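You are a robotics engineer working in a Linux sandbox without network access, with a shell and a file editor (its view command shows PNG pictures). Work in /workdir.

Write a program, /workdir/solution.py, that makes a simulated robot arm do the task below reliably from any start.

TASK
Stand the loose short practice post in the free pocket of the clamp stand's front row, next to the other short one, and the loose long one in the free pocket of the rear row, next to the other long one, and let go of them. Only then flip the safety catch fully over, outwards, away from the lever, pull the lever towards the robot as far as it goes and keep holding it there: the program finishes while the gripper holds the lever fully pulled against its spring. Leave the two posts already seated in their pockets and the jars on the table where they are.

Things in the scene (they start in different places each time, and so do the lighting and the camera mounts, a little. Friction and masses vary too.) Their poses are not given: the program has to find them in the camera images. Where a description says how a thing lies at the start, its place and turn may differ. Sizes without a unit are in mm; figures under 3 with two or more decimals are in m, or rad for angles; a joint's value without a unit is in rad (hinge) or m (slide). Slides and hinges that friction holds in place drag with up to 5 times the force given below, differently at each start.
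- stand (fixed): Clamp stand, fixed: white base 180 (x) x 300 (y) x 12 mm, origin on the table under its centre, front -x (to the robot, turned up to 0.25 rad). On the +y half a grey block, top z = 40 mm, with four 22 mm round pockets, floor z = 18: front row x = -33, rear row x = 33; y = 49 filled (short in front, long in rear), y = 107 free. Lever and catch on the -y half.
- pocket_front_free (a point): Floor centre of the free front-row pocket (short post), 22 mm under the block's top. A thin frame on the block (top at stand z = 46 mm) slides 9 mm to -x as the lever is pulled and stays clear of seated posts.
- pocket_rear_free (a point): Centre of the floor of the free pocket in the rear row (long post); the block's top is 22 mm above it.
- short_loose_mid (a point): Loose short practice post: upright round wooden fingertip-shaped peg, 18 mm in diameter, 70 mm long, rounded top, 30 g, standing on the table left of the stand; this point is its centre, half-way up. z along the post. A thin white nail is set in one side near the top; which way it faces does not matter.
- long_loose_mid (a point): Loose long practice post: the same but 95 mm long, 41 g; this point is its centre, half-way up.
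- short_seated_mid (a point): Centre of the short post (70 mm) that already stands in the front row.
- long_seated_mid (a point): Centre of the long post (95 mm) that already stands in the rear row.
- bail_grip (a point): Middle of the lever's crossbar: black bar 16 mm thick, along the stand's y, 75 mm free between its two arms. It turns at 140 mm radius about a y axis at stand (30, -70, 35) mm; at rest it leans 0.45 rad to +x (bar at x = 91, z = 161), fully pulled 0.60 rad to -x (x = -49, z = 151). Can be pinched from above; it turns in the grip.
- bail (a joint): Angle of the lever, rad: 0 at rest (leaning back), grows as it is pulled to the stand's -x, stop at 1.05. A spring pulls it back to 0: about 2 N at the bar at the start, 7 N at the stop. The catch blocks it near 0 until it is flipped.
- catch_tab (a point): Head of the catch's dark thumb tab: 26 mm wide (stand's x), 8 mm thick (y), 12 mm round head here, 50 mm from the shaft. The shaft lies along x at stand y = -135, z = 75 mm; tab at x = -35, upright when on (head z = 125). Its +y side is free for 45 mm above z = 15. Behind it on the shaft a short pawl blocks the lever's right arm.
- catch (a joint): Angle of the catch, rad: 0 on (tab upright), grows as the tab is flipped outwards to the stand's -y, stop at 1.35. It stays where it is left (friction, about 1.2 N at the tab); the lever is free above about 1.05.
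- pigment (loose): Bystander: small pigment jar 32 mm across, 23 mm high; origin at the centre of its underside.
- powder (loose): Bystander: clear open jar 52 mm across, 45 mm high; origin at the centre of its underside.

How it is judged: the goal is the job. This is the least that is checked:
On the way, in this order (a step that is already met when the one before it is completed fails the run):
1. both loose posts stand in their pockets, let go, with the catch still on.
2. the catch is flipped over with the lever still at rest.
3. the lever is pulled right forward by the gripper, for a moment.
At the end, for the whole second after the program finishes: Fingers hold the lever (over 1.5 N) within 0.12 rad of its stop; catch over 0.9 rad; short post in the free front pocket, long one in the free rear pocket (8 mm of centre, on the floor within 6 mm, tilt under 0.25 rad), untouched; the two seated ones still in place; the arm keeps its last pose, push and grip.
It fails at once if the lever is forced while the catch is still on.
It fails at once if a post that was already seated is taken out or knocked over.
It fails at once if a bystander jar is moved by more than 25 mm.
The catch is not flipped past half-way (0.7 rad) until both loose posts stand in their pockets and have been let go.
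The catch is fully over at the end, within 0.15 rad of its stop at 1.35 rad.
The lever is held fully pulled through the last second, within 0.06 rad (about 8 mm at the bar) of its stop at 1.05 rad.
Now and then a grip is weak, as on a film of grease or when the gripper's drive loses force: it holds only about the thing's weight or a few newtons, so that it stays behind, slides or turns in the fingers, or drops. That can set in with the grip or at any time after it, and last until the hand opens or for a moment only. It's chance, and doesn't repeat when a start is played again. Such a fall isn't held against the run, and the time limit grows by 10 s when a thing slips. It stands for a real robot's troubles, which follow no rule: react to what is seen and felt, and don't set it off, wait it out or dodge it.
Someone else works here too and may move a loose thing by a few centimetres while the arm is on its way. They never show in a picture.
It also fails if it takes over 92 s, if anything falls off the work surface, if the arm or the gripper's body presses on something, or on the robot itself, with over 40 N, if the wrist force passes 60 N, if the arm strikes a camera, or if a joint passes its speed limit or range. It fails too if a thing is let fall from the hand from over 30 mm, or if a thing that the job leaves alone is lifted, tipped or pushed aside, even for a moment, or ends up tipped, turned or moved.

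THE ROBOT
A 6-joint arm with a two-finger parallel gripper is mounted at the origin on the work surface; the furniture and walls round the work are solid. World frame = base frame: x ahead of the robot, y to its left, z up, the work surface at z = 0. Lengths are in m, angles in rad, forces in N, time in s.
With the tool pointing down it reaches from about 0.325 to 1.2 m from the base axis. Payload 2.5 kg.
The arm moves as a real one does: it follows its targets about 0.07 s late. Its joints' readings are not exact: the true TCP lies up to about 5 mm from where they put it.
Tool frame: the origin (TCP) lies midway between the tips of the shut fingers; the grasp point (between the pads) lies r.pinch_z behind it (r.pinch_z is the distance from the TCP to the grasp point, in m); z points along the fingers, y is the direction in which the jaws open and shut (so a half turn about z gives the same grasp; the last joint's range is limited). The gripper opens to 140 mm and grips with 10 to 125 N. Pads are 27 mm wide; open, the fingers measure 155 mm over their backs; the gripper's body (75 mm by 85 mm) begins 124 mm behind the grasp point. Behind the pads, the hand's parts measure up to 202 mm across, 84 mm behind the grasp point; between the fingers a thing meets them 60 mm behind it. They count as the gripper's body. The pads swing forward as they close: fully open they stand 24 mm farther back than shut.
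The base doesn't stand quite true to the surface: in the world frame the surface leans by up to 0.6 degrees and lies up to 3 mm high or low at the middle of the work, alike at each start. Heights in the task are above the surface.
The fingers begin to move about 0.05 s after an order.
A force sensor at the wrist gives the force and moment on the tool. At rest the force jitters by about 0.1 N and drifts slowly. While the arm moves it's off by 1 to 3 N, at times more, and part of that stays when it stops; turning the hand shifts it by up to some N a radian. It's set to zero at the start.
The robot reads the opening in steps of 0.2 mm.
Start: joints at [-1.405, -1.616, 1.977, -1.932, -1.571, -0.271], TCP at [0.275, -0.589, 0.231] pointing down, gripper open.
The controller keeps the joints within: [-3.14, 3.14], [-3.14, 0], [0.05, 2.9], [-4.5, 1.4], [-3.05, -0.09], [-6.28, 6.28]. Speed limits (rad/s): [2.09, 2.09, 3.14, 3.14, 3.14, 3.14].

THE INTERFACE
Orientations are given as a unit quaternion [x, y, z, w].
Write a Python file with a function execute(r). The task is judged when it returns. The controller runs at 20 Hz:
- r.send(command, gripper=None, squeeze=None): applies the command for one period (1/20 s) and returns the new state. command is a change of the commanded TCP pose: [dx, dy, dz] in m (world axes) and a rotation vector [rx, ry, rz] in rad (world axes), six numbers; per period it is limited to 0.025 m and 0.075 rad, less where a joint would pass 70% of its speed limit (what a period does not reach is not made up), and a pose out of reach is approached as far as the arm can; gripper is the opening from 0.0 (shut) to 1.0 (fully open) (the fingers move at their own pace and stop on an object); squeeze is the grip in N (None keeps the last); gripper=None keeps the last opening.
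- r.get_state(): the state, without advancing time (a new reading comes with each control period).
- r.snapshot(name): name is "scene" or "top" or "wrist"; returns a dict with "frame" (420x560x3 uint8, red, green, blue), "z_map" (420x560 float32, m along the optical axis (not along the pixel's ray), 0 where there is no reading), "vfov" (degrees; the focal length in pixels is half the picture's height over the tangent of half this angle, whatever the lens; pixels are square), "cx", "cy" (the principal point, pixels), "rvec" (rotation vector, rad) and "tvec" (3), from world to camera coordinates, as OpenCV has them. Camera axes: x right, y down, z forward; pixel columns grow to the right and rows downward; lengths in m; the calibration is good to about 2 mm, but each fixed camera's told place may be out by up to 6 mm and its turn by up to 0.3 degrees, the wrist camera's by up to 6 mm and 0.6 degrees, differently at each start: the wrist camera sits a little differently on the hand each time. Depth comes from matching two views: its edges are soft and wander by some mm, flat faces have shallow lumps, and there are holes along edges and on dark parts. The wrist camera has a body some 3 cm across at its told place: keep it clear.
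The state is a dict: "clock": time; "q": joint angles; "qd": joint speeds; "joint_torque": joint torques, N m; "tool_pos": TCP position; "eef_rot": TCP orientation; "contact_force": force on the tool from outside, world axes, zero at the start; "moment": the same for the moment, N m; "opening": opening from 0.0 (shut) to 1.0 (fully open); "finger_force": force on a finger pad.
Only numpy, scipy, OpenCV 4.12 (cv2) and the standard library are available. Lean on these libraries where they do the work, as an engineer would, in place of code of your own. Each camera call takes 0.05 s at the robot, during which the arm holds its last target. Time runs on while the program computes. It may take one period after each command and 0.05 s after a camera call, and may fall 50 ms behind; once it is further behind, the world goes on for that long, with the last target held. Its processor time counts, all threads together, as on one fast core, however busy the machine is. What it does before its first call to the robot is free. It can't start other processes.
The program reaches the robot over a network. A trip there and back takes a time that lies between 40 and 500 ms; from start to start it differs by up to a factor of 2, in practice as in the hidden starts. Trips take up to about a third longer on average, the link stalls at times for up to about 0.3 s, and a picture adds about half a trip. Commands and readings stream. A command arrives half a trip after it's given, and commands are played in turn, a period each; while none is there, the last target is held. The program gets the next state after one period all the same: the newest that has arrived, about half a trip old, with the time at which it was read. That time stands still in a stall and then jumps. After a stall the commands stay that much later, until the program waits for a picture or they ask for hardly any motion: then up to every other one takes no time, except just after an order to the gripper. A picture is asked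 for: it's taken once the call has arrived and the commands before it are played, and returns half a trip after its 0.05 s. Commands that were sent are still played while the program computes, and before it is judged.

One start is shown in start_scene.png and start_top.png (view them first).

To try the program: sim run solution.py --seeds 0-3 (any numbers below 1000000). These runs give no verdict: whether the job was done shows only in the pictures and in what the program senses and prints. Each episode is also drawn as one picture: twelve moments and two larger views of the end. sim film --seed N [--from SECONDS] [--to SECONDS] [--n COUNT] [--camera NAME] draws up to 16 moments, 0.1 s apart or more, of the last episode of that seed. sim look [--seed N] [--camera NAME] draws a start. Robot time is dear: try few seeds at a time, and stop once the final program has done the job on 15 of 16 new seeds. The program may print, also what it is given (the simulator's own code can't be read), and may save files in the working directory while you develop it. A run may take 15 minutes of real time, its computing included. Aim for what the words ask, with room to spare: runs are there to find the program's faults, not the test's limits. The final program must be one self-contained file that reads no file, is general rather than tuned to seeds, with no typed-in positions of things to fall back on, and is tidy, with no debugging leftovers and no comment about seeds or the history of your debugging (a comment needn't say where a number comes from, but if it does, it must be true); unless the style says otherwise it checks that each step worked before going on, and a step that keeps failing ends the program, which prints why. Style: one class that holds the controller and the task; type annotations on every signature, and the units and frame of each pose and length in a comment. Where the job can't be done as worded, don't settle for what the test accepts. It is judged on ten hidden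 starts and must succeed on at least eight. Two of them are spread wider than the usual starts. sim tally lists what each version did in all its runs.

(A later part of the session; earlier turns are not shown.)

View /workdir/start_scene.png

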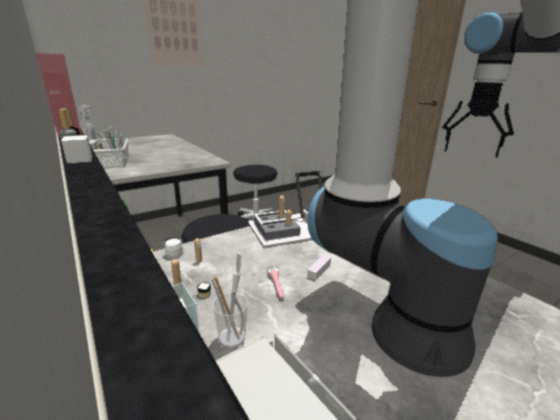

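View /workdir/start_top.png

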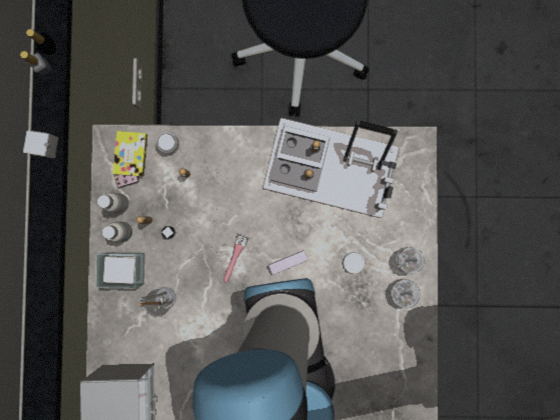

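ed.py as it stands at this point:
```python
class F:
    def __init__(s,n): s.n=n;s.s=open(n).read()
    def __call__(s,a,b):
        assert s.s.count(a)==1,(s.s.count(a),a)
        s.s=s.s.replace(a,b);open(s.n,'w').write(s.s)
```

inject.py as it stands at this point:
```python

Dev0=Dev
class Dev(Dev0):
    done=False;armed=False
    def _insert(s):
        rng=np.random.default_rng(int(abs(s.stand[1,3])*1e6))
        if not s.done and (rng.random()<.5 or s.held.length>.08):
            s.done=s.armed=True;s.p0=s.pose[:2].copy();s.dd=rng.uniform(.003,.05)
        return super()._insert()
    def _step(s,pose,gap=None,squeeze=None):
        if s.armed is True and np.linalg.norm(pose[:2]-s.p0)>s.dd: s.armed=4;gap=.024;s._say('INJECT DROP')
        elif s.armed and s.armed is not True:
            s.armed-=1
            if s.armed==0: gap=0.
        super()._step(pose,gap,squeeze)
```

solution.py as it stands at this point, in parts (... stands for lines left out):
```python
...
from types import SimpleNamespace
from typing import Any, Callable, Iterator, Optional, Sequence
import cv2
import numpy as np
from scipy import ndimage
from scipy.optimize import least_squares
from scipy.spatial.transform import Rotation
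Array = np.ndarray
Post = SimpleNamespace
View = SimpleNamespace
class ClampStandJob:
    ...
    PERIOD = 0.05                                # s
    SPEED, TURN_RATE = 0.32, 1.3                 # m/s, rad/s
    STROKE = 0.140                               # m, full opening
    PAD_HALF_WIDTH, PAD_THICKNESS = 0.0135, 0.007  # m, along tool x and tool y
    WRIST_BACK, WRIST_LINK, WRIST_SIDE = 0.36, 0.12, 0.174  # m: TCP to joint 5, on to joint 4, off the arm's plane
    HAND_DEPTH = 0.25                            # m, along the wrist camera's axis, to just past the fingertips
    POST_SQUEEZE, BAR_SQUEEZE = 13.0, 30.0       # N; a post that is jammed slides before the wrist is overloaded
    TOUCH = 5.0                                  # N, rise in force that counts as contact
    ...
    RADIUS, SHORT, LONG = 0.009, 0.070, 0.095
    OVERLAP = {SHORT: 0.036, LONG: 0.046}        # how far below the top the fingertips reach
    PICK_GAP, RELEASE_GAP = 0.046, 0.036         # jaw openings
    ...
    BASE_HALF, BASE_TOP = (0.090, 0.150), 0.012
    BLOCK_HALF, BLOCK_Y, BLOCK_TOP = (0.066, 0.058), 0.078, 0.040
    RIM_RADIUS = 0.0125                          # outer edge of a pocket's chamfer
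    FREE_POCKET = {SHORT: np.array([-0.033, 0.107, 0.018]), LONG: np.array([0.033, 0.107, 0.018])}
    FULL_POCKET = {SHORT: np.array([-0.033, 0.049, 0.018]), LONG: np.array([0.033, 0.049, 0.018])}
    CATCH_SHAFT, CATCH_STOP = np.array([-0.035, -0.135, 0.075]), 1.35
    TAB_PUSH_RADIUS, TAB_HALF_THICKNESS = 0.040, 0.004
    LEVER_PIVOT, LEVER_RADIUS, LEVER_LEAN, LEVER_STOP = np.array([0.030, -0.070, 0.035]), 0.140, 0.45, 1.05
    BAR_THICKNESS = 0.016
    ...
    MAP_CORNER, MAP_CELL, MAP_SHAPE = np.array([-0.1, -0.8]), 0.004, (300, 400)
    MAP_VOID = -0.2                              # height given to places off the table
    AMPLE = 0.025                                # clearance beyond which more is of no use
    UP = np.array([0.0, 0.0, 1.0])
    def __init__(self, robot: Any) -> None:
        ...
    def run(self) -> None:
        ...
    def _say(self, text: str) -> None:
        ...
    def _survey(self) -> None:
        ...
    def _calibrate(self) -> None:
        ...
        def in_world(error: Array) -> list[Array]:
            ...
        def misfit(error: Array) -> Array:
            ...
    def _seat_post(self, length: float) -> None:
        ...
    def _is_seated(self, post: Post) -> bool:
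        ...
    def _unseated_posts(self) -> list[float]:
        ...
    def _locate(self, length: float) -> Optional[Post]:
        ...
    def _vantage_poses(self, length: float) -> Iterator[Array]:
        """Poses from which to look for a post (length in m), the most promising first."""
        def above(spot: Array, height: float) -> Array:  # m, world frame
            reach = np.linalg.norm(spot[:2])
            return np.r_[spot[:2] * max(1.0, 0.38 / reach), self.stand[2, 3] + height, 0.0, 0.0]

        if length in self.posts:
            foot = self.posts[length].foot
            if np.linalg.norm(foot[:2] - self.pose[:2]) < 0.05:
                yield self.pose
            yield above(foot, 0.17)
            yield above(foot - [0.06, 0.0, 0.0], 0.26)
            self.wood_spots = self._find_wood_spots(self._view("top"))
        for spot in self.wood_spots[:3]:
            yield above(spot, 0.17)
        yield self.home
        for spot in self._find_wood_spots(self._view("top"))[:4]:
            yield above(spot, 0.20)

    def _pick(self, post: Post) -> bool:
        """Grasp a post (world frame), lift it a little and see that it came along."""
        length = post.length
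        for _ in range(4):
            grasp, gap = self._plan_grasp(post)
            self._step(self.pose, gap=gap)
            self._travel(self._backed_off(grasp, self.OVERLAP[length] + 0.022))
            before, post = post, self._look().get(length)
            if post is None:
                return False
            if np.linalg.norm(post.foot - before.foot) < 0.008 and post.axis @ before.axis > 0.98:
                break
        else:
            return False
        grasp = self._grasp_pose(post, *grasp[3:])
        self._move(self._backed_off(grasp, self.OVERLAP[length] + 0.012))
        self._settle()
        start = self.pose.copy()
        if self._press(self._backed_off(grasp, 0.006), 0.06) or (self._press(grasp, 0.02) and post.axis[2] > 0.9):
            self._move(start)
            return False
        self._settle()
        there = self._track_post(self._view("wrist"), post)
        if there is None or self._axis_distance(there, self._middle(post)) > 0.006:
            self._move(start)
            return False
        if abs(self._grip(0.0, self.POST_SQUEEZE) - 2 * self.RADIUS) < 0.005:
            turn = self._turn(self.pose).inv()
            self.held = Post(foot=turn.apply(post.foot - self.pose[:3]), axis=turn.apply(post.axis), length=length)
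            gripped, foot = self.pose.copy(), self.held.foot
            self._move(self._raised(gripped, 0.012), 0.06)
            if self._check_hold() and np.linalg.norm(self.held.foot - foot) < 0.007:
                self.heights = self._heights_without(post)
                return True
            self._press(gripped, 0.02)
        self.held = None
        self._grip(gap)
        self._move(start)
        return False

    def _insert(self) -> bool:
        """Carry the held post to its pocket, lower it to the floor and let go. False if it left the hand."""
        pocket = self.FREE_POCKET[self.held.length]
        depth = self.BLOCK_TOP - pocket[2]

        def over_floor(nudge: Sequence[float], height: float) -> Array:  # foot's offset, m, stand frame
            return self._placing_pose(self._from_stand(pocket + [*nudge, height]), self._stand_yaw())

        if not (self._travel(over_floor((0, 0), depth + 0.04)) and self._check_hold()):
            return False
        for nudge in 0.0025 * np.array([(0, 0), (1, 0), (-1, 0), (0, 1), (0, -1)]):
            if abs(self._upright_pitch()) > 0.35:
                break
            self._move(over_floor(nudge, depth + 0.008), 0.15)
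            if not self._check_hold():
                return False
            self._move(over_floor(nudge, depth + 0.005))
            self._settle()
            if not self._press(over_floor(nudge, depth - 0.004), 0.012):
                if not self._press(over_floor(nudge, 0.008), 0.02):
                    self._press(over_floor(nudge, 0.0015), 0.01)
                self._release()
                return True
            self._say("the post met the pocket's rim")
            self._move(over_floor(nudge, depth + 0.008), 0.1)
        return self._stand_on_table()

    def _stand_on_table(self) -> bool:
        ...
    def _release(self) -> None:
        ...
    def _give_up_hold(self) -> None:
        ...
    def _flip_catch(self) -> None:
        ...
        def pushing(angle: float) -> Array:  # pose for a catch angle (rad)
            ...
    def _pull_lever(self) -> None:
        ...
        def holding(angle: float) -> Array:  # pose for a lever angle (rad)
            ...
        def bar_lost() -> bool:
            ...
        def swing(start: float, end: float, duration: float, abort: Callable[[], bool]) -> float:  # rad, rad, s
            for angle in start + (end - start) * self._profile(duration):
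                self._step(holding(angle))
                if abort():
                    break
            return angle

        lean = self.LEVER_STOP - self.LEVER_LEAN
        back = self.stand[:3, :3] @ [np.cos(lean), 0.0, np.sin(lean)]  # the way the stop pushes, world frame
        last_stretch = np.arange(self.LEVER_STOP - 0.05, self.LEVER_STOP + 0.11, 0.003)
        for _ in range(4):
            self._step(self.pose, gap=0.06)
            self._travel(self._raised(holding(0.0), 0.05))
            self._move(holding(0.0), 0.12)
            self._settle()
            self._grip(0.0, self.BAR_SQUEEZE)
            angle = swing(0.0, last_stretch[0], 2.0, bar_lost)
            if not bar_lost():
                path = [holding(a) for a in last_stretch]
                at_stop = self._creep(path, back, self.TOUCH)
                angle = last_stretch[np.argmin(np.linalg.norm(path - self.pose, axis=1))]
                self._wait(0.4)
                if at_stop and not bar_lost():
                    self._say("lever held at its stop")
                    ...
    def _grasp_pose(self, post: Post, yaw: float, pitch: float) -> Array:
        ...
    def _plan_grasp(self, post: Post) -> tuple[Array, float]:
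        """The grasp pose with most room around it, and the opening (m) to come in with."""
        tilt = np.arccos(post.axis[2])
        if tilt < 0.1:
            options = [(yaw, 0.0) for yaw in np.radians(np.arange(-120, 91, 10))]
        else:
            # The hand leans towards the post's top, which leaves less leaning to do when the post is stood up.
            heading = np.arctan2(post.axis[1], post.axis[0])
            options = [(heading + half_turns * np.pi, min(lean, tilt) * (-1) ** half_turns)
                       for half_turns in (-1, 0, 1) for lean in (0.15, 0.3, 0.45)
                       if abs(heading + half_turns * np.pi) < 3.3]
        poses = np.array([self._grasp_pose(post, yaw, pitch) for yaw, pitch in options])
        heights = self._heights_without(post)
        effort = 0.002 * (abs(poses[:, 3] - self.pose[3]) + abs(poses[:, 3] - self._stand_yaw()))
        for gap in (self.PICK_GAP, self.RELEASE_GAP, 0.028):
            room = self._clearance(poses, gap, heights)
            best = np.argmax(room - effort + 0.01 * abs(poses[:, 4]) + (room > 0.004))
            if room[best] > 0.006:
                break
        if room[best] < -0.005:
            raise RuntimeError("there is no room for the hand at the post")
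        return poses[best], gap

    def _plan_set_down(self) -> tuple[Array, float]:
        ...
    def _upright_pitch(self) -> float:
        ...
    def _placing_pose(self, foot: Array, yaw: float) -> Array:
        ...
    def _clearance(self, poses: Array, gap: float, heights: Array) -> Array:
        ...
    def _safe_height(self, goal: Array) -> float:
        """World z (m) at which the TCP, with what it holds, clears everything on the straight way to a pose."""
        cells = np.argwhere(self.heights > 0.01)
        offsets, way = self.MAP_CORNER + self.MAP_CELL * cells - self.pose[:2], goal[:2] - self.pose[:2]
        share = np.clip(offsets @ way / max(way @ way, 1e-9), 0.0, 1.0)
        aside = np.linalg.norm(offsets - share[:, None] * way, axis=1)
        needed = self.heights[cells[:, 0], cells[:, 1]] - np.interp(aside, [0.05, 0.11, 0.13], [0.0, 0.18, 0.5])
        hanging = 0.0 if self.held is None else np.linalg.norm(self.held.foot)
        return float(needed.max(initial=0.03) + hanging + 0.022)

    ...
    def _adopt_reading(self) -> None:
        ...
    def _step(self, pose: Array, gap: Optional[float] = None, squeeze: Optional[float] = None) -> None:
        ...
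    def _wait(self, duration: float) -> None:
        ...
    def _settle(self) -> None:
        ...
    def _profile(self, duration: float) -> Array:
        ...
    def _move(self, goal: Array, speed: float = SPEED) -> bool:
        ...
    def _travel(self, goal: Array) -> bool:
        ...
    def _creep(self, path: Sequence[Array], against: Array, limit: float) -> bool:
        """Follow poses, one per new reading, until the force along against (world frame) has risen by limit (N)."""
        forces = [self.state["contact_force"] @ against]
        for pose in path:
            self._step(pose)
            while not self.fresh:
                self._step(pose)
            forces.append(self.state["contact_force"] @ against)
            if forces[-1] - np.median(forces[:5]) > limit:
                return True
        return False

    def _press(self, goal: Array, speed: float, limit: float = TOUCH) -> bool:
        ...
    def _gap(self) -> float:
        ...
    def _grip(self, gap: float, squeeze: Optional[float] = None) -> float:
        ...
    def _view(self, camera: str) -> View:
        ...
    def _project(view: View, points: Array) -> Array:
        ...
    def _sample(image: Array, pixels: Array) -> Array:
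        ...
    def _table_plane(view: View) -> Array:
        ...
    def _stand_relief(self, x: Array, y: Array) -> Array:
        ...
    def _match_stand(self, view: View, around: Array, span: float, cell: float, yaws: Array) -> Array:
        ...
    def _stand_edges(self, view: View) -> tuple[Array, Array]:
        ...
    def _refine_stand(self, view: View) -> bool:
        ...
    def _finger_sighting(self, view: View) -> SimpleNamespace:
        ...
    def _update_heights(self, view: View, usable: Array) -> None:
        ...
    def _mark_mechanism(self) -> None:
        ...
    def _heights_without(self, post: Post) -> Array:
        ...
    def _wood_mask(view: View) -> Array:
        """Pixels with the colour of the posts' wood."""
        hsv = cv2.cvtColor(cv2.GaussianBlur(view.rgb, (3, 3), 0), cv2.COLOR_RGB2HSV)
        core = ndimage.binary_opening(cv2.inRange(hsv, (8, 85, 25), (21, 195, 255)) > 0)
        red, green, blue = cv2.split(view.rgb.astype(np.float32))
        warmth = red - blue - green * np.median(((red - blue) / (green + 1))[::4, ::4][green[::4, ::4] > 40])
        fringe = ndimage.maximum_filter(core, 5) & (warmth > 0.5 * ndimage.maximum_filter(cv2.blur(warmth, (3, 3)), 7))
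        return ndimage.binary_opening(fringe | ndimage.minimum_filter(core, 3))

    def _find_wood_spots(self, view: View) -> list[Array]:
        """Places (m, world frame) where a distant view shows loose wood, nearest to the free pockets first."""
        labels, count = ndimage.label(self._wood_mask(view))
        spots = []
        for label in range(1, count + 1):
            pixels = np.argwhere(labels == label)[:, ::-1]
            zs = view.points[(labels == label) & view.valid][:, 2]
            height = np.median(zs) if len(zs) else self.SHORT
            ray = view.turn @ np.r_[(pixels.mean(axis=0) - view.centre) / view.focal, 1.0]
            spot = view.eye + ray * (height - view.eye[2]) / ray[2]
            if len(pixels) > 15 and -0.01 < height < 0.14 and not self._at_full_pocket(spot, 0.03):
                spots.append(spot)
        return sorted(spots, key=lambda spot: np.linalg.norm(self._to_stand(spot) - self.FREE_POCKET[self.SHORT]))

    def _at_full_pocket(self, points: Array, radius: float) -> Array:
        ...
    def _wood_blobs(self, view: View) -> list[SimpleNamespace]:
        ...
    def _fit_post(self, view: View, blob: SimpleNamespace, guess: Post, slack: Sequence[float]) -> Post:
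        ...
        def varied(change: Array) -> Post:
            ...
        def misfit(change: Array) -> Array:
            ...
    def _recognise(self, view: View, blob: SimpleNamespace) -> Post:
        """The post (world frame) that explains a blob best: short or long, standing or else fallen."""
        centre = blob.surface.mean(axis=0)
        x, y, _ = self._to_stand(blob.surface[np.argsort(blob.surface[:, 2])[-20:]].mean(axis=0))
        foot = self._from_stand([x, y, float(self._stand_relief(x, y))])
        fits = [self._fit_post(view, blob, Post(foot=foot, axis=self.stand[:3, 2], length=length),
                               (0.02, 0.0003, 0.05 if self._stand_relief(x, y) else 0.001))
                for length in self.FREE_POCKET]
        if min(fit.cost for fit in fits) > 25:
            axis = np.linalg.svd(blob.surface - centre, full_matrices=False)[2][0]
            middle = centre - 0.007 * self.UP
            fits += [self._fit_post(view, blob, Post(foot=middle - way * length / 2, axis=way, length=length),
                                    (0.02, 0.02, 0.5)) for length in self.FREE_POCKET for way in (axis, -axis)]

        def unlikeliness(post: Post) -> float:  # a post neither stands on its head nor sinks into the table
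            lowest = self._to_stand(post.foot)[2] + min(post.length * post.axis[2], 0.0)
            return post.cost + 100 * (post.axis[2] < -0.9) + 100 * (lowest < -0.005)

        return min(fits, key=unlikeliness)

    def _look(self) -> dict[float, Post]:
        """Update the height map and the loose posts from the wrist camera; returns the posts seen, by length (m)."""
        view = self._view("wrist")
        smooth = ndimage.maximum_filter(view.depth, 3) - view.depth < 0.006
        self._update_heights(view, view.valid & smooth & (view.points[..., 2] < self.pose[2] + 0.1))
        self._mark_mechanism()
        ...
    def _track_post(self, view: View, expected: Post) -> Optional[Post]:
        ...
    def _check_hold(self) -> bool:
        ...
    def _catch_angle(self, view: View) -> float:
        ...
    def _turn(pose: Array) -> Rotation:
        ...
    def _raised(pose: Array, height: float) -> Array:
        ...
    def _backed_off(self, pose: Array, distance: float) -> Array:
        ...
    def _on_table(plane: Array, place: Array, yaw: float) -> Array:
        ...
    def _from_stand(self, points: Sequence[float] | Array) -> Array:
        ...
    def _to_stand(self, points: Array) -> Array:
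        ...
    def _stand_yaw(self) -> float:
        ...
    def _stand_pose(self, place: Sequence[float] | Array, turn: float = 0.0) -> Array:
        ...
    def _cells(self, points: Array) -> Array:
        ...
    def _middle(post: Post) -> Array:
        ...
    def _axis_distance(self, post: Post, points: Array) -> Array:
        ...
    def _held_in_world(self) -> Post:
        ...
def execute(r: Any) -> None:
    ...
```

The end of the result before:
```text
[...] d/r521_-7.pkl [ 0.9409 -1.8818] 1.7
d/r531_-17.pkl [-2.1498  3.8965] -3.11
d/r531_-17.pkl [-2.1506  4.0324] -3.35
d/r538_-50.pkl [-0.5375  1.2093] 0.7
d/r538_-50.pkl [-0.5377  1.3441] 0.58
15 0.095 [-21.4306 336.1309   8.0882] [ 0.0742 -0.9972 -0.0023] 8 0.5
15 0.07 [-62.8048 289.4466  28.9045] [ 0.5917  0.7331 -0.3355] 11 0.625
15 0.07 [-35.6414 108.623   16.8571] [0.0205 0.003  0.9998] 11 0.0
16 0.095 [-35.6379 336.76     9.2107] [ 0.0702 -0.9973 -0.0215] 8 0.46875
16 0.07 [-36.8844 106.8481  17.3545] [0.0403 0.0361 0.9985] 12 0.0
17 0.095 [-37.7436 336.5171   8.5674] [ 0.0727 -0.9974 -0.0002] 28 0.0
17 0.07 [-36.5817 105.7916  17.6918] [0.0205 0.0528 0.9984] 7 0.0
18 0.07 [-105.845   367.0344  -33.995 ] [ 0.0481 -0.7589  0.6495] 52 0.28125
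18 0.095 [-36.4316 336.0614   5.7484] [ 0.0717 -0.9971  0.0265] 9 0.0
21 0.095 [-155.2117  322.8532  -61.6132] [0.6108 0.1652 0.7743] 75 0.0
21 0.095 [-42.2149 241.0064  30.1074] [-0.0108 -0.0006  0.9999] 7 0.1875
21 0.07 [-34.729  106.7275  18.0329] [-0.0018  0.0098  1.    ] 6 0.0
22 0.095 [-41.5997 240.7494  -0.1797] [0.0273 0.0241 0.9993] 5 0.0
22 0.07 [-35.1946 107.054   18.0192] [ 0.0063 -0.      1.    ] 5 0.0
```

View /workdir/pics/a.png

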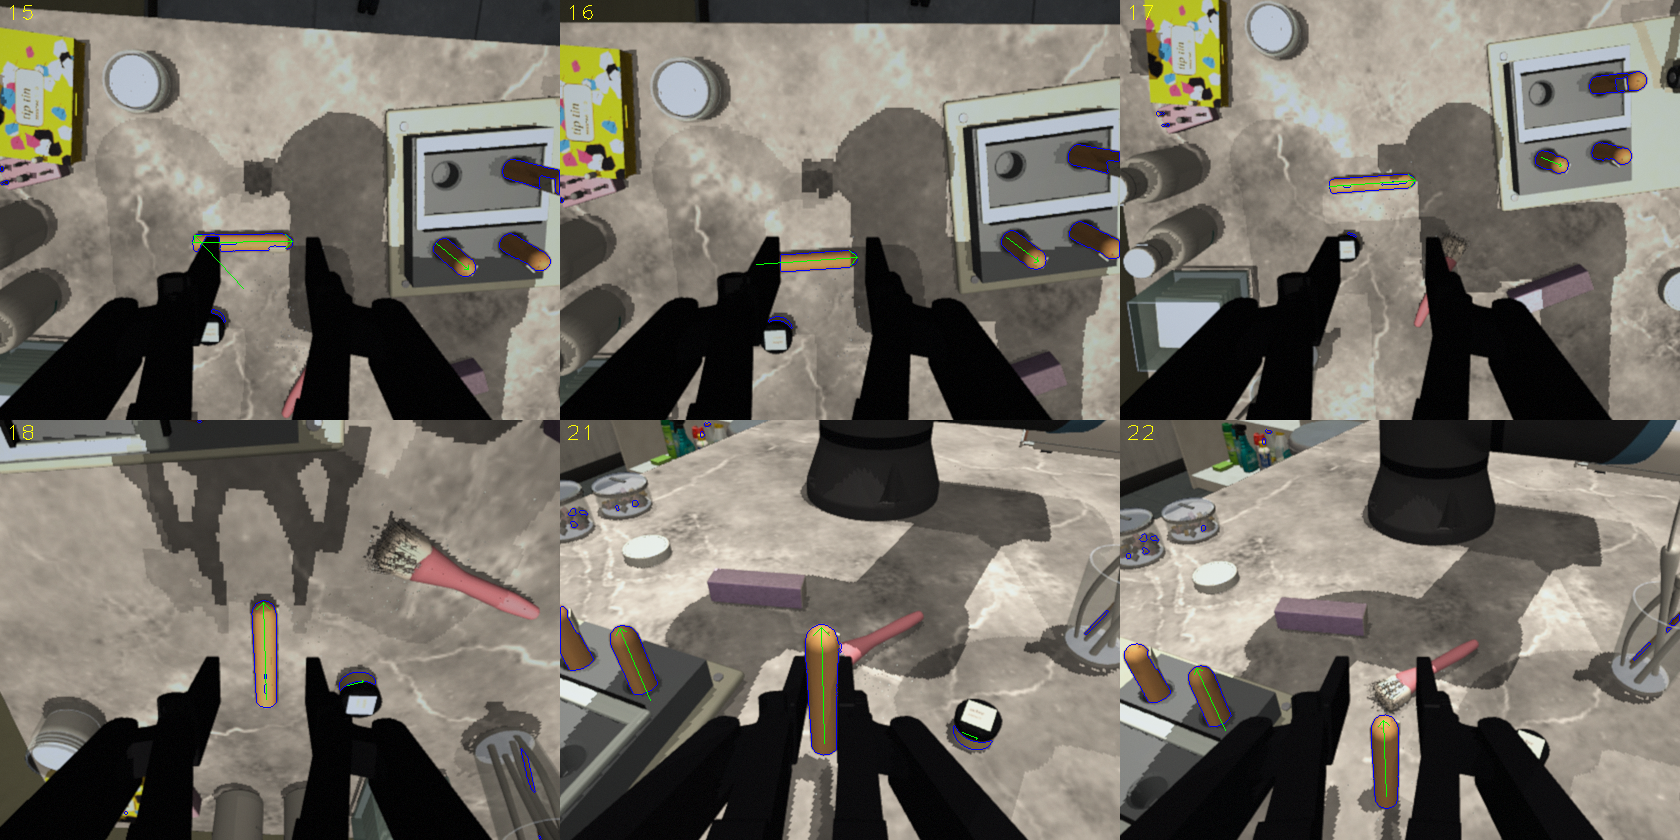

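```bash
cd /workdir; python3 - <<'E'
from ed import F
rep=F('solution.py')
rep("""
        def unlikeliness(post: Post) -> float:  # a post neither stands on its head nor sinks into the table
            lowest = self._to_stand(post.foot)[2] + min(post.length * post.axis[2], 0.0)
            return post.cost + 100 * (post.axis[2] < -0.9) + 100 * (lowest < -0.005)

        return min(fits, key=unlikeliness)
""","""        for post in fits:  # a post neither stands on its head nor sinks into the table
            lowest = self._to_stand(post.foot)[2] + min(post.length * post.axis[2], 0.0)
            post.cost += 100 * (post.axis[2] < -0.9 or lowest < -0.006)
        return min(fits, key=lambda fit: fit.cost)
""")
rep("""        fringe = ndimage.maximum_filter(core, 5) & (warmth > 0.5 * ndimage.maximum_filter(cv2.blur(warmth, (3, 3)), 7))
        return ndimage.binary_opening(fringe | ndimage.minimum_filter(core, 3))
""","""        edge_level = np.minimum(0.5 * ndimage.maximum_filter(cv2.blur(warmth, (3, 3)), 7), 40.0)
        fringe = ndimage.maximum_filter(core, 5) & (warmth > edge_level)
        return ndimage.binary_opening(ndimage.binary_fill_holes(fringe | ndimage.minimum_filter(core, 3)))
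""")
rep("(0.02, 0.0003, 0.05 if","(0.02, 0.0005, 0.05 if")
rep("len(pixels) > 15 and","len(pixels) > 10 and")
rep("""            reach = np.linalg.norm(spot[:2])
            return np.r_[spot[:2] * max(1.0, 0.38 / reach), self.stand[2, 3] + height, 0.0, 0.0]
""","""            pose = np.r_[spot[:2] * max(1.0, 0.38 / np.linalg.norm(spot[:2])), self.stand[2, 3] + height, 0.0, 0.0]
            while self._clearance(pose[None], self.PICK_GAP, self.heights)[0] < 0.02:
                pose = self._raised(pose, 0.02)
            return pose
""")
rep("""            yield above(foot, 0.17)
            yield above(foot - [0.06, 0.0, 0.0], 0.26)
""","""            else:
                yield above(foot, 0.17)
            yield above(foot - [0.06, 0.0, 0.0], 0.26)
""")
rep("""        yield self.home
""","""        yield above(self._from_stand([-self.BASE_HALF[0], 2 * self.BASE_HALF[1], 0.0]), 0.26)  # left of the stand
        yield self.home  # out of the top camera's way
""")
rep("for lean in (0.15, 0.3, 0.45)","for lean in (0.0, 0.15, 0.3, 0.45)")
rep("""        if self._press(self._backed_off(grasp, 0.006), 0.06) or (self._press(grasp, 0.02) and post.axis[2] > 0.9):
            self._move(start)
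            return False
""","""        if self._press(self._backed_off(grasp, 0.002 if post.axis[2] > 0.9 else 0.016), 0.06):
            self._move(start)
            return False
        self._press(grasp, 0.012)  # beside a fallen post the fingertips may touch down
""")
rep("over_floor((0, 0), depth + 0.04)","over_floor((0, 0), depth + 0.03)")
rep("""        aside = np.linalg.norm(offsets - share[:, None] * way, axis=1)
""","""        aside = np.linalg.norm(offsets - share[:, None] * way, axis=1)
        if self.held is not None:  # nobody moves the seated posts, so the slim held one may pass closer to them
            aside += 0.025 * self._at_full_pocket(np.c_[offsets + self.pose[:2], np.zeros(len(cells))], 0.02)
""")
rep("""            if forces[-1] - np.median(forces[:5]) > limit:
""","""            emptied = self.held is not None and self._gap() < 1.5 * self.RADIUS
            if emptied or forces[-1] - np.median(forces[:5]) > limit:
""")
rep('''"""Follow poses, one per new reading, until the force along against (world frame) has risen by limit (N)."""''','''"""Follow poses, one per new reading. Stops and returns True once the force along against (world frame) has
        risen by limit (N), or the held post is slipping off the fingertips."""''')
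rep("""                self._wait(0.4)
                if at_stop and not bar_lost():
""","""                load = self.state["contact_force"] @ back
                self._wait(0.4)
                if at_stop and not bar_lost() and self.state["contact_force"] @ back > load - self.TOUCH / 2:
""")
E
sed -i 's/rng.random()<.5 or/rng.random()<.8 or/; s/uniform(.003,.05)/uniform(.003,.1)/' inject.py; rm d/r*.pkl
cat solution.py devtail.py inject.py > drop.py; time sim run drop.py --seeds 6,9,10,11
```

```text
seed 6: ran (73.69 s, 1.72 s of it while the program computed)
  peaks (forces smoothed over 0.04 s; joint_speed as a share of its limit): {'wrist_N': 25.09, 'joint_speed': 0.45}
  printed:
    [  3.3 s]   refine True [-0.66 -0.97 -0.01] 0.006
    [  5.4 s]   refine True [-0.15  0.02  0.  ] 0.002
      tip [-2.02 -2.55] 1.99
      tip [-2.15 -2.42] 1.74
    [  5.7 s]   refine True [ 0.05 -0.03  0.12] 0.000
    [  5.7 s] mount [-2.48 -1.73  2.17  2.48  1.32  0.2 ] stand [497.41 -60.12   1.68] -0.062
    [  7.0 s]   look#4 0.095 [-114.83  230.47   -0.72] [ 0. -0.  1.] c14
    [  8.2 s]   look#5 0.07 [ 29.22 310.35  -0.8 ] [ 0. -0.  1.] c12
    [  8.2 s]   grasp (array([0.55, 0.25, 0.04, 0.  , 0.  ]), 0.046)
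    [  9.2 s]   look#6 0.07 [ 29.56 310.26  -0.46] [ 0. -0.  1.] c7
    [ 10.8 s]   track#7 gap 46.0 [-0.27  0.1   0.39] [ 0.02  0.01 -1.  ] c4
    [ 11.9 s]   track#8 gap 17.0 [-0.03  0.14 -0.21] [ 0.02  0.   -1.  ] c2
    [ 12.8 s] INJECT DROP
    [ 13.6 s] short post lost on the way
    [ 14.2 s]   look#9 0.07 [-16.94 206.16   6.49] [-0.08 -0.96  0.27] c11
    [ 14.2 s]   grasp (array([ 0.49,  0.11,  0.01,  1.49, -0.3 ]), 0.028)
    [ 17.1 s]   look#10 0.07 [-16.27 205.48   6.86] [-0.09 -0.96  0.25] c11 | 0.095 [-114.16  230.34   -0.08] [ 0. -0.  1.] c9
    [ 19.7 s]   track#11 gap 28.1 [ 0.32  0.37 -0.81] [-0.86  0.   -0.51] c4
    [ 20.9 s]   track#12 gap 16.8 [ 0.22  0.45 -0.65] [-0.86 -0.   -0.51] c6
    [ 20.9 s]   setdown (array([0.58, 0.14, 0.  ]), np.float64(0.5235987755982988))
    [ 25.1 s]   track#13 gap 16.8 [ 0.68  0.14 -0.46] [-0.86 -0.   -0.51] c3
    [ 26.4 s]   creep True 14/24 left 5.8 gap 16.8 [ 1.   0.9  0.8  1.1  1.   1.   0.6 11.7]
    [ 27.6 s]   look#14 
    [ 29.8 s]   look#15 0.07 [ 70.16 205.95  -0.38] [ 0. -0.  1.] c35
    [ 29.8 s]   grasp (array([0.58, 0.14, 0.04, 0.  , 0.  ]), 0.046)
    [ 31.5 s]   look#16 0.07 [ 71.3  205.67  -0.18] [ 0. -0.  1.] c9
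    [ 33.1 s]   track#17 gap 46.0 [-0.26  0.23 -0.08] [ 0.02  0.   -1.  ] c5
    [ 34.1 s]   track#18 gap 17.8 [-0.56  0.07 11.77] [ 0.02  0.   -1.  ] c4
    [ 35.3 s] short post not picked up
    [ 35.6 s]   look#19 0.07 [ 71.17 205.63  -0.14] [ 0. -0.  1.] c9
    [ 35.6 s]   grasp (array([0.58, 0.14, 0.04, 0.17, 0.  ]), 0.046)
    [ 36.7 s]   look#20 0.07 [ 71.04 205.56  -0.06] [ 0. -0.  1.] c10
    [ 38.3 s]   track#21 gap 46.0 [-0.28  0.16  0.14] [ 0.02  0.   -1.  ] c4
    [ 39.5 s]   track#22 gap 17.1 [-0.15  0.25  0.29] [ 0.01  0.   -1.  ] c4
    [ 41.1 s]   track#23 gap 17.1 [-0.12  0.26  0.06] [ 0.01  0.   -1.  ] c2
    [ 41.7 s]   track#24 gap 17.1 [-0.36  0.13  0.36] [ 0.01  0.   -1.  ] c2
    [ 45.4 s]   look#25 0.07 [-33.9  107.27  17.85] [ 0.02 -0.01  1.  ] c5
    [ 45.4 s] short post seated
    [ 46.6 s]   look#26 0.095 [-114.75  230.49   -0.64] [ 0. -0.  1.] c13 | 0.07 [-33.42 106.14  17.28] [0.   0.01 1.  ] c8
    [ 46.6 s]   grasp (array([ 0.4 ,  0.18,  0.05, -0.17,  0.  ]), 0.046)
    [ 47.8 s]   look#27 0.095 [-114.39  230.37   -0.45] [ 0. -0.  1.] c8 | 0.07 [-33.05 105.86  17.33] [0.   0.01 1.  ] c6
    [ 49.5 s]   track#28 gap 46.0 [ 0.08  0.27 -0.53] [ 0.  0. -1.] c2
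    [ 50.7 s]   track#29 gap 17.1 [-0.04  0.25  0.21] [ 0.01 -0.   -1.  ] c3
    [ 53.1 s]   track#30 gap 17.1 [0.02 0.19 0.06] [ 0. -0. -1.] c2
    [ 53.7 s]   track#31 gap 17.1 [-0.26  0.17  0.24] [ 0.01  0.   -1.  ] c3
    [ 57.4 s]   look#32 0.095 [ 32.24 107.27  17.84] [ 0.02 -0.01  1.  ] c5 | 0.07 [-34.85 107.59  17.99] [ 0.03 -0.01  1.  ] c4
    [ 57.4 s] long post seated
    [ 58.4 s]   look#33 0.07 [-33.51 107.45  17.89] [ 0.02 -0.01  1.  ] c7 | 0.095 [ 33.36 106.7   18.2 ] [ 0. -0.  1.] c7
    [ 59.8 s]   refine True [0.51 1.49 0.57] 0.000
    [ 63.6 s]   creep True 29/50 left 4.2 gap 0.0 [ 7.1  7.4  7.   7.2  7.   8.3 11.5 13.9]
    [ 64.9 s] catch seen at 1.35 rad
    [ 71.9 s]   creep True 27/54 left 11.3 gap 14.3 [10.6 10.9 11.2 11.1 11.1 13.7 15.3 17.2]
    [ 72.3 s] lever held at its stop
    end {26: 19, 63: 17, 69: 16, 70: 13, 71: 19, 72: 25} [19.57  3.29 16.03] 34.39841866493225 0.01428
    /workdir/d/r497_-58.pkl
seed 9: ran (15.4 s, 0.76 s of it while the program computed)
  peaks (forces smoothed over 0.04 s; joint_speed as a share of its limit): {'wrist_N': 4.85, 'joint_speed': 0.45}; upsets: ['short_loose was moved 22 mm at 7.5 s']
  printed:
    [  3.2 s]   refine True [-0.3  -0.95  0.  ] 0.002
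    [  5.2 s]   refine True [-0.7  -0.64 -0.  ] 0.006
      tip [-3.09 -0.81] 1.22
      tip [-3.09 -0.81] 1.04
    [  5.5 s]   refine True [-0.29  0.09 -0.34] 0.002
    [  5.5 s] mount [-2.55 -2.12  0.58 -5.79 -2.84 -1.64] stand [534.09 -76.92   1.76] 0.140
    [  6.8 s]   look#4 
    [  8.1 s]   look#5 0.07 [-133.43  303.73   -0.45] [ 0. -0.  1.] c7
    [  8.1 s]   grasp (array([0.36, 0.21, 0.04, 0.  , 0.  ]), 0.046)
    [  9.2 s]   look#6 0.07 [-132.85  302.95   -0.81] [ 0. -0.  1.] c12
    [ 10.7 s]   track#7 gap 46.0 [-0.31  0.01  0.35] [ 0.01  0.   -1.  ] c3
    [ 11.9 s]   track#8 gap 17.0 [-0.39  0.11  0.58] [ 0.01  0.   -1.  ] c3
    [ 12.8 s] INJECT DROP
    [ 13.4 s] short post lost on the way
    [ 13.9 s]   look#9 0.095 [ 37.99 204.15  -0.24] [ 0.   -0.01  1.  ] c48 | 0.07 [-28.96 234.59   7.14] [ 0.69 -0.72  0.05] c19
    Traceback (most recent call last):
      File "/workdir/drop.py", line 1000, in execute
        try: j.run()
             ~~~~~^^
      File "/workdir/drop.py", line 81, in run
        self._seat_post(length)
        ~~~~~~~~~~~~~~~^^^^^^^^
      File "/workdir/drop.py", line 149, in _seat_post
        if not self._pick(post):
               ~~~~~~~~~~^^^^^^
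      File "/workdir/drop.py", line 202, in _pick
        grasp, gap = self._plan_grasp(post)
                     ~~~~~~~~~~~~~~~~^^^^^^
      File "/workdir/drop.py", line 985, in _plan_grasp
        r=super()._plan_grasp(p);s._say(f'  grasp {r}');return r
      File "/workdir/drop.py", line 389, in _plan_grasp
        raise RuntimeError("there is no room for the hand at the post")
    RuntimeError: there is no room for the hand at the post
    
    end 0 [-0.66  0.98 -0.17] 0.0 0.046032
    /workdir/d/r534_-76.pkl
seed 10: ran (18.88 s, 0.82 s of it while the program computed)
  peaks (forces smoothed over 0.04 s; joint_speed as a share of its limit): {'wrist_N': 5.47, 'joint_speed': 0.43}
  printed:
    [  4.2 s]   refine True [-0.05 -1.01 -0.  ] 0.002
    [  6.4 s]   refine True [-0.07 -0.23 -0.  ] 0.019
      tip [ 3.36 -2.96] 4.25
      tip [ 3.49 -3.49] 4.37
    [  6.7 s]   refine True [-0.01 -0.09  0.35] 0.000
    [  6.7 s] mount [ 2.61 -3.32 -2.46  0.46  3.84  0.38] stand [538.06 -84.96   0.74] -0.179
    [  8.0 s]   look#4 0.095 [-223.92  345.01   -0.7 ] [ 0. -0.  1.] c12 | 0.07 [-161.89  191.3    -0.85] [ 0. -0.  1.] c11
    [  8.0 s]   grasp (array([ 0.41,  0.13,  0.03, -0.17,  0.  ]), 0.046)
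    [  9.2 s]   look#5 0.07 [-161.24  191.23   -0.94] [ 0. -0.  1.] c9
    [ 10.8 s]   track#6 gap 46.0 [-0.17  0.06  0.35] [ 0.01  0.   -1.  ] c2
    [ 12.0 s]   track#7 gap 16.8 [-0.32  0.06  1.68] [ 0.01  0.   -1.  ] c3
    [ 12.8 s] INJECT DROP
    [ 13.6 s] short post lost on the way
    [ 14.3 s]   look#8 
    [ 15.7 s]   look#9 
    [ 17.4 s]   look#11 0.07 [-260.66  150.22    7.99] [-0.11 -0.99 -0.02] c23 | 0.095 [-224.25  344.83   -0.47] [ 0. -0.  1.] c9
    Traceback (most recent call last):
      File "/workdir/drop.py", line 1000, in execute
        try: j.run()
             ~~~~~^^
      File "/workdir/drop.py", line 81, in run
        self._seat_post(length)
        ~~~~~~~~~~~~~~~^^^^^^^^
      File "/workdir/drop.py", line 149, in _seat_post
        if not self._pick(post):
               ~~~~~~~~~~^^^^^^
      File "/workdir/drop.py", line 202, in _pick
        grasp, gap = self._plan_grasp(post)
                     ~~~~~~~~~~~~~~~~^^^^^^
      File "/workdir/drop.py", line 985, in _plan_grasp
        r=super()._plan_grasp(p);s._say(f'  grasp {r}');return r
      File "/workdir/drop.py", line 389, in _plan_grasp
        raise RuntimeError("there is no room for the hand at the post")
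    RuntimeError: there is no room for the hand at the post
    
    end 0 [ 0.43 -1.25 -0.16] 0.0 0.046032
    /workdir/d/r538_-84.pkl
seed 11: ran (76.74 s, 1.68 s of it while the program computed)
  peaks (forces smoothed over 0.04 s; joint_speed as a share of its limit): {'wrist_N': 20.44, 'joint_speed': 0.45}
  printed:
    [  3.2 s]   refine True [-1.47 -0.6   0.01] 0.008
    [  5.3 s]   refine True [-0.89 -0.    0.01] 0.002
      tip [-3.22 -4.57] 5.82
      tip [-3.23 -4.57] 5.65
    [  5.7 s]   refine True [ 0.2   0.19 -0.88] 0.002
    [  5.7 s] mount [-1.38 -4.4  -2.38  1.59 -8.38 -3.02] stand [ 488.17 -142.37    2.03] -0.237
    [  7.4 s]   look#4 0.07 [-185.83  354.9    -0.94] [ 0. -0.  1.] c16 | 0.095 [-139.01  482.     -0.42] [ 0. -0.  1.] c10
    [  7.4 s]   grasp (array([ 0.39,  0.25,  0.04, -0.17,  0.  ]), 0.046)
    [  8.6 s]   look#5 0.07 [-185.54  355.07   -1.58] [ 0. -0.  1.] c15 | 0.095 [-138.5   482.25   -0.91] [ 0. -0.  1.] c10
    [ 10.3 s]   track#6 gap 46.0 [-0.15  0.02 -0.06] [ 0.01  0.01 -1.  ] c2
    [ 11.5 s]   track#7 gap 17.0 [-0.32 -0.22  0.18] [ 0.02 -0.   -1.  ] c3
    [ 13.8 s]   track#8 gap 17.0 [-0.32 -0.2   0.58] [ 0.02  0.   -1.  ] c4
    [ 14.4 s]   track#9 gap 17.0 [-0.45 -0.29  0.75] [ 0.02  0.   -1.  ] c4
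    [ 18.0 s]   look#10 0.07 [-33.84 107.11  16.81] [ 0.03 -0.    1.  ] c9
    [ 18.0 s] short post seated
    [ 20.2 s]   look#11 0.095 [-139.59  482.72   -0.67] [ 0. -0.  1.] c12
    [ 20.2 s]   grasp (array([ 0.47,  0.36,  0.05, -0.17,  0.  ]), 0.046)
    [ 21.5 s]   look#12 0.095 [-139.46  482.82   -1.4 ] [ 0. -0.  1.] c15
    [ 23.4 s]   track#13 gap 46.0 [-0.21 -0.08 -0.32] [ 0.01  0.01 -1.  ] c2
    [ 24.5 s]   track#14 gap 17.8 [-0.12 -0.26 12.39] [ 0.01  0.   -1.  ] c3
    [ 25.9 s] long post not picked up
    [ 26.1 s]   look#15 0.095 [-139.16  482.95   -1.42] [ 0. -0.  1.] c16
    [ 26.1 s]   grasp (array([ 0.47,  0.36,  0.05, -0.17,  0.  ]), 0.046)
    [ 26.7 s]   look#16 0.095 [-139.23  482.94   -1.24] [ 0. -0.  1.] c13
    [ 28.5 s]   track#17 gap 46.0 [-0.34 -0.03  0.3 ] [ 0.01  0.   -1.  ] c3
    [ 29.7 s]   track#18 gap 17.1 [-0.32 -0.09  0.52] [ 0.01 -0.   -1.  ] c3
    [ 30.9 s] INJECT DROP
    [ 31.6 s] long post lost on the way
    [ 32.2 s]   look#19 0.095 [-82.71 361.75   7.1 ] [ 0.18 -0.98  0.02] c22 | 0.07 [-33.83 108.19  16.84] [-0.   -0.01  1.  ] c7
    [ 32.2 s]   grasp (array([ 0.5 ,  0.17,  0.01, -1.39,  0.45]), 0.046)
    [ 34.6 s]   look#20 0.095 [-81.27 362.11   7.  ] [ 0.17 -0.98  0.02] c9
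    [ 37.4 s]   track#21 gap 46.0 [ 0.37 -0.01 -0.06] [ 0.9  -0.   -0.44] c3
    [ 38.5 s]   track#22 gap 16.6 [ 0.51  0.08 -0.48] [ 0.9  -0.   -0.44] c3
    [ 38.5 s]   setdown (array([0.5 , 0.18, 0.  ]), np.float64(-2.6179938779914944))
    [ 43.0 s]   track#23 gap 16.6 [-0.08  0.18  0.49] [ 0.89 -0.   -0.45] c4
    [ 44.5 s]   creep True 16/24 left 4.7 gap 16.6 [-0.9 -0.7 -0.3 -0.1  0.  -0.3 -0.2  3.9]
    [ 45.8 s]   look#24 0.095 [-63.59 316.65  -0.08] [ 0. -0.  1.] c16 | 0.07 [-35.29 107.17  18.69] [ 0.02 -0.01  1.  ] c6
    [ 45.8 s]   grasp (array([0.5 , 0.18, 0.05, 0.7 , 0.  ]), 0.046)
    [ 50.5 s]   look#25 0.095 [-63.63 317.57  -1.32] [ 0. -0.  1.] c13
    [ 52.4 s]   track#26 gap 46.0 [-0.5   0.29  0.67] [ 0.01  0.   -1.  ] c4
    [ 53.5 s]   track#27 gap 17.3 [-0.47  0.04  0.37] [ 0.01 -0.   -1.  ] c4
    [ 56.1 s]   track#28 gap 17.3 [-0.41 -0.14  0.54] [ 0.  0. -1.] c3
    [ 56.6 s]   track#29 gap 17.3 [-0.53 -0.2   0.76] [ 0.01  0.01 -1.  ] c2
    [ 60.3 s]   look#30 0.095 [ 32.67 107.06  17.18] [ 0.01 -0.    1.  ] c7 | 0.07 [-33.01 107.89  17.17] [ 0.01 -0.01  1.  ] c6
    [ 60.3 s] long post seated
    [ 61.3 s]   look#31 0.07 [-34.16 107.27  16.98] [ 0.03 -0.01  1.  ] c11 | 0.095 [ 32.92 106.67  17.33] [ 0. -0.  1.] c8
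    [ 62.8 s]   refine True [1.5  0.76 0.15] 0.002
    [ 66.5 s]   creep True 30/50 left 4.0 gap -0.0 [2.2 2.1 2.2 2.3 2.1 3.7 6.  8.4]
    [ 67.9 s] catch seen at 1.37 rad
    [ 74.9 s]   creep True 25/54 left 12.2 gap 14.3 [ 9.7  9.8  9.6  9.4 10.6 12.8 14.  16.3]
    [ 75.4 s] lever held at its stop
    end {44: 16, 66: 17, 72: 14, 74: 18, 75: 20} [14.5  -0.93 13.59] 34.227595031261444 0.01428
    /workdir/d/r489_-141.pkl
seed 6 drawn, picture: /workdir/pics/film_23_6.png
seed 9 drawn, picture: /workdir/pics/film_23_9.png
seed 10 drawn, picture: /workdir/pics/film_23_10.png
seed 11 drawn, picture: /workdir/pics/film_23_11.png
4 run

real	5m50.511s
user	0m0.086s
sys	0m0.031s
```

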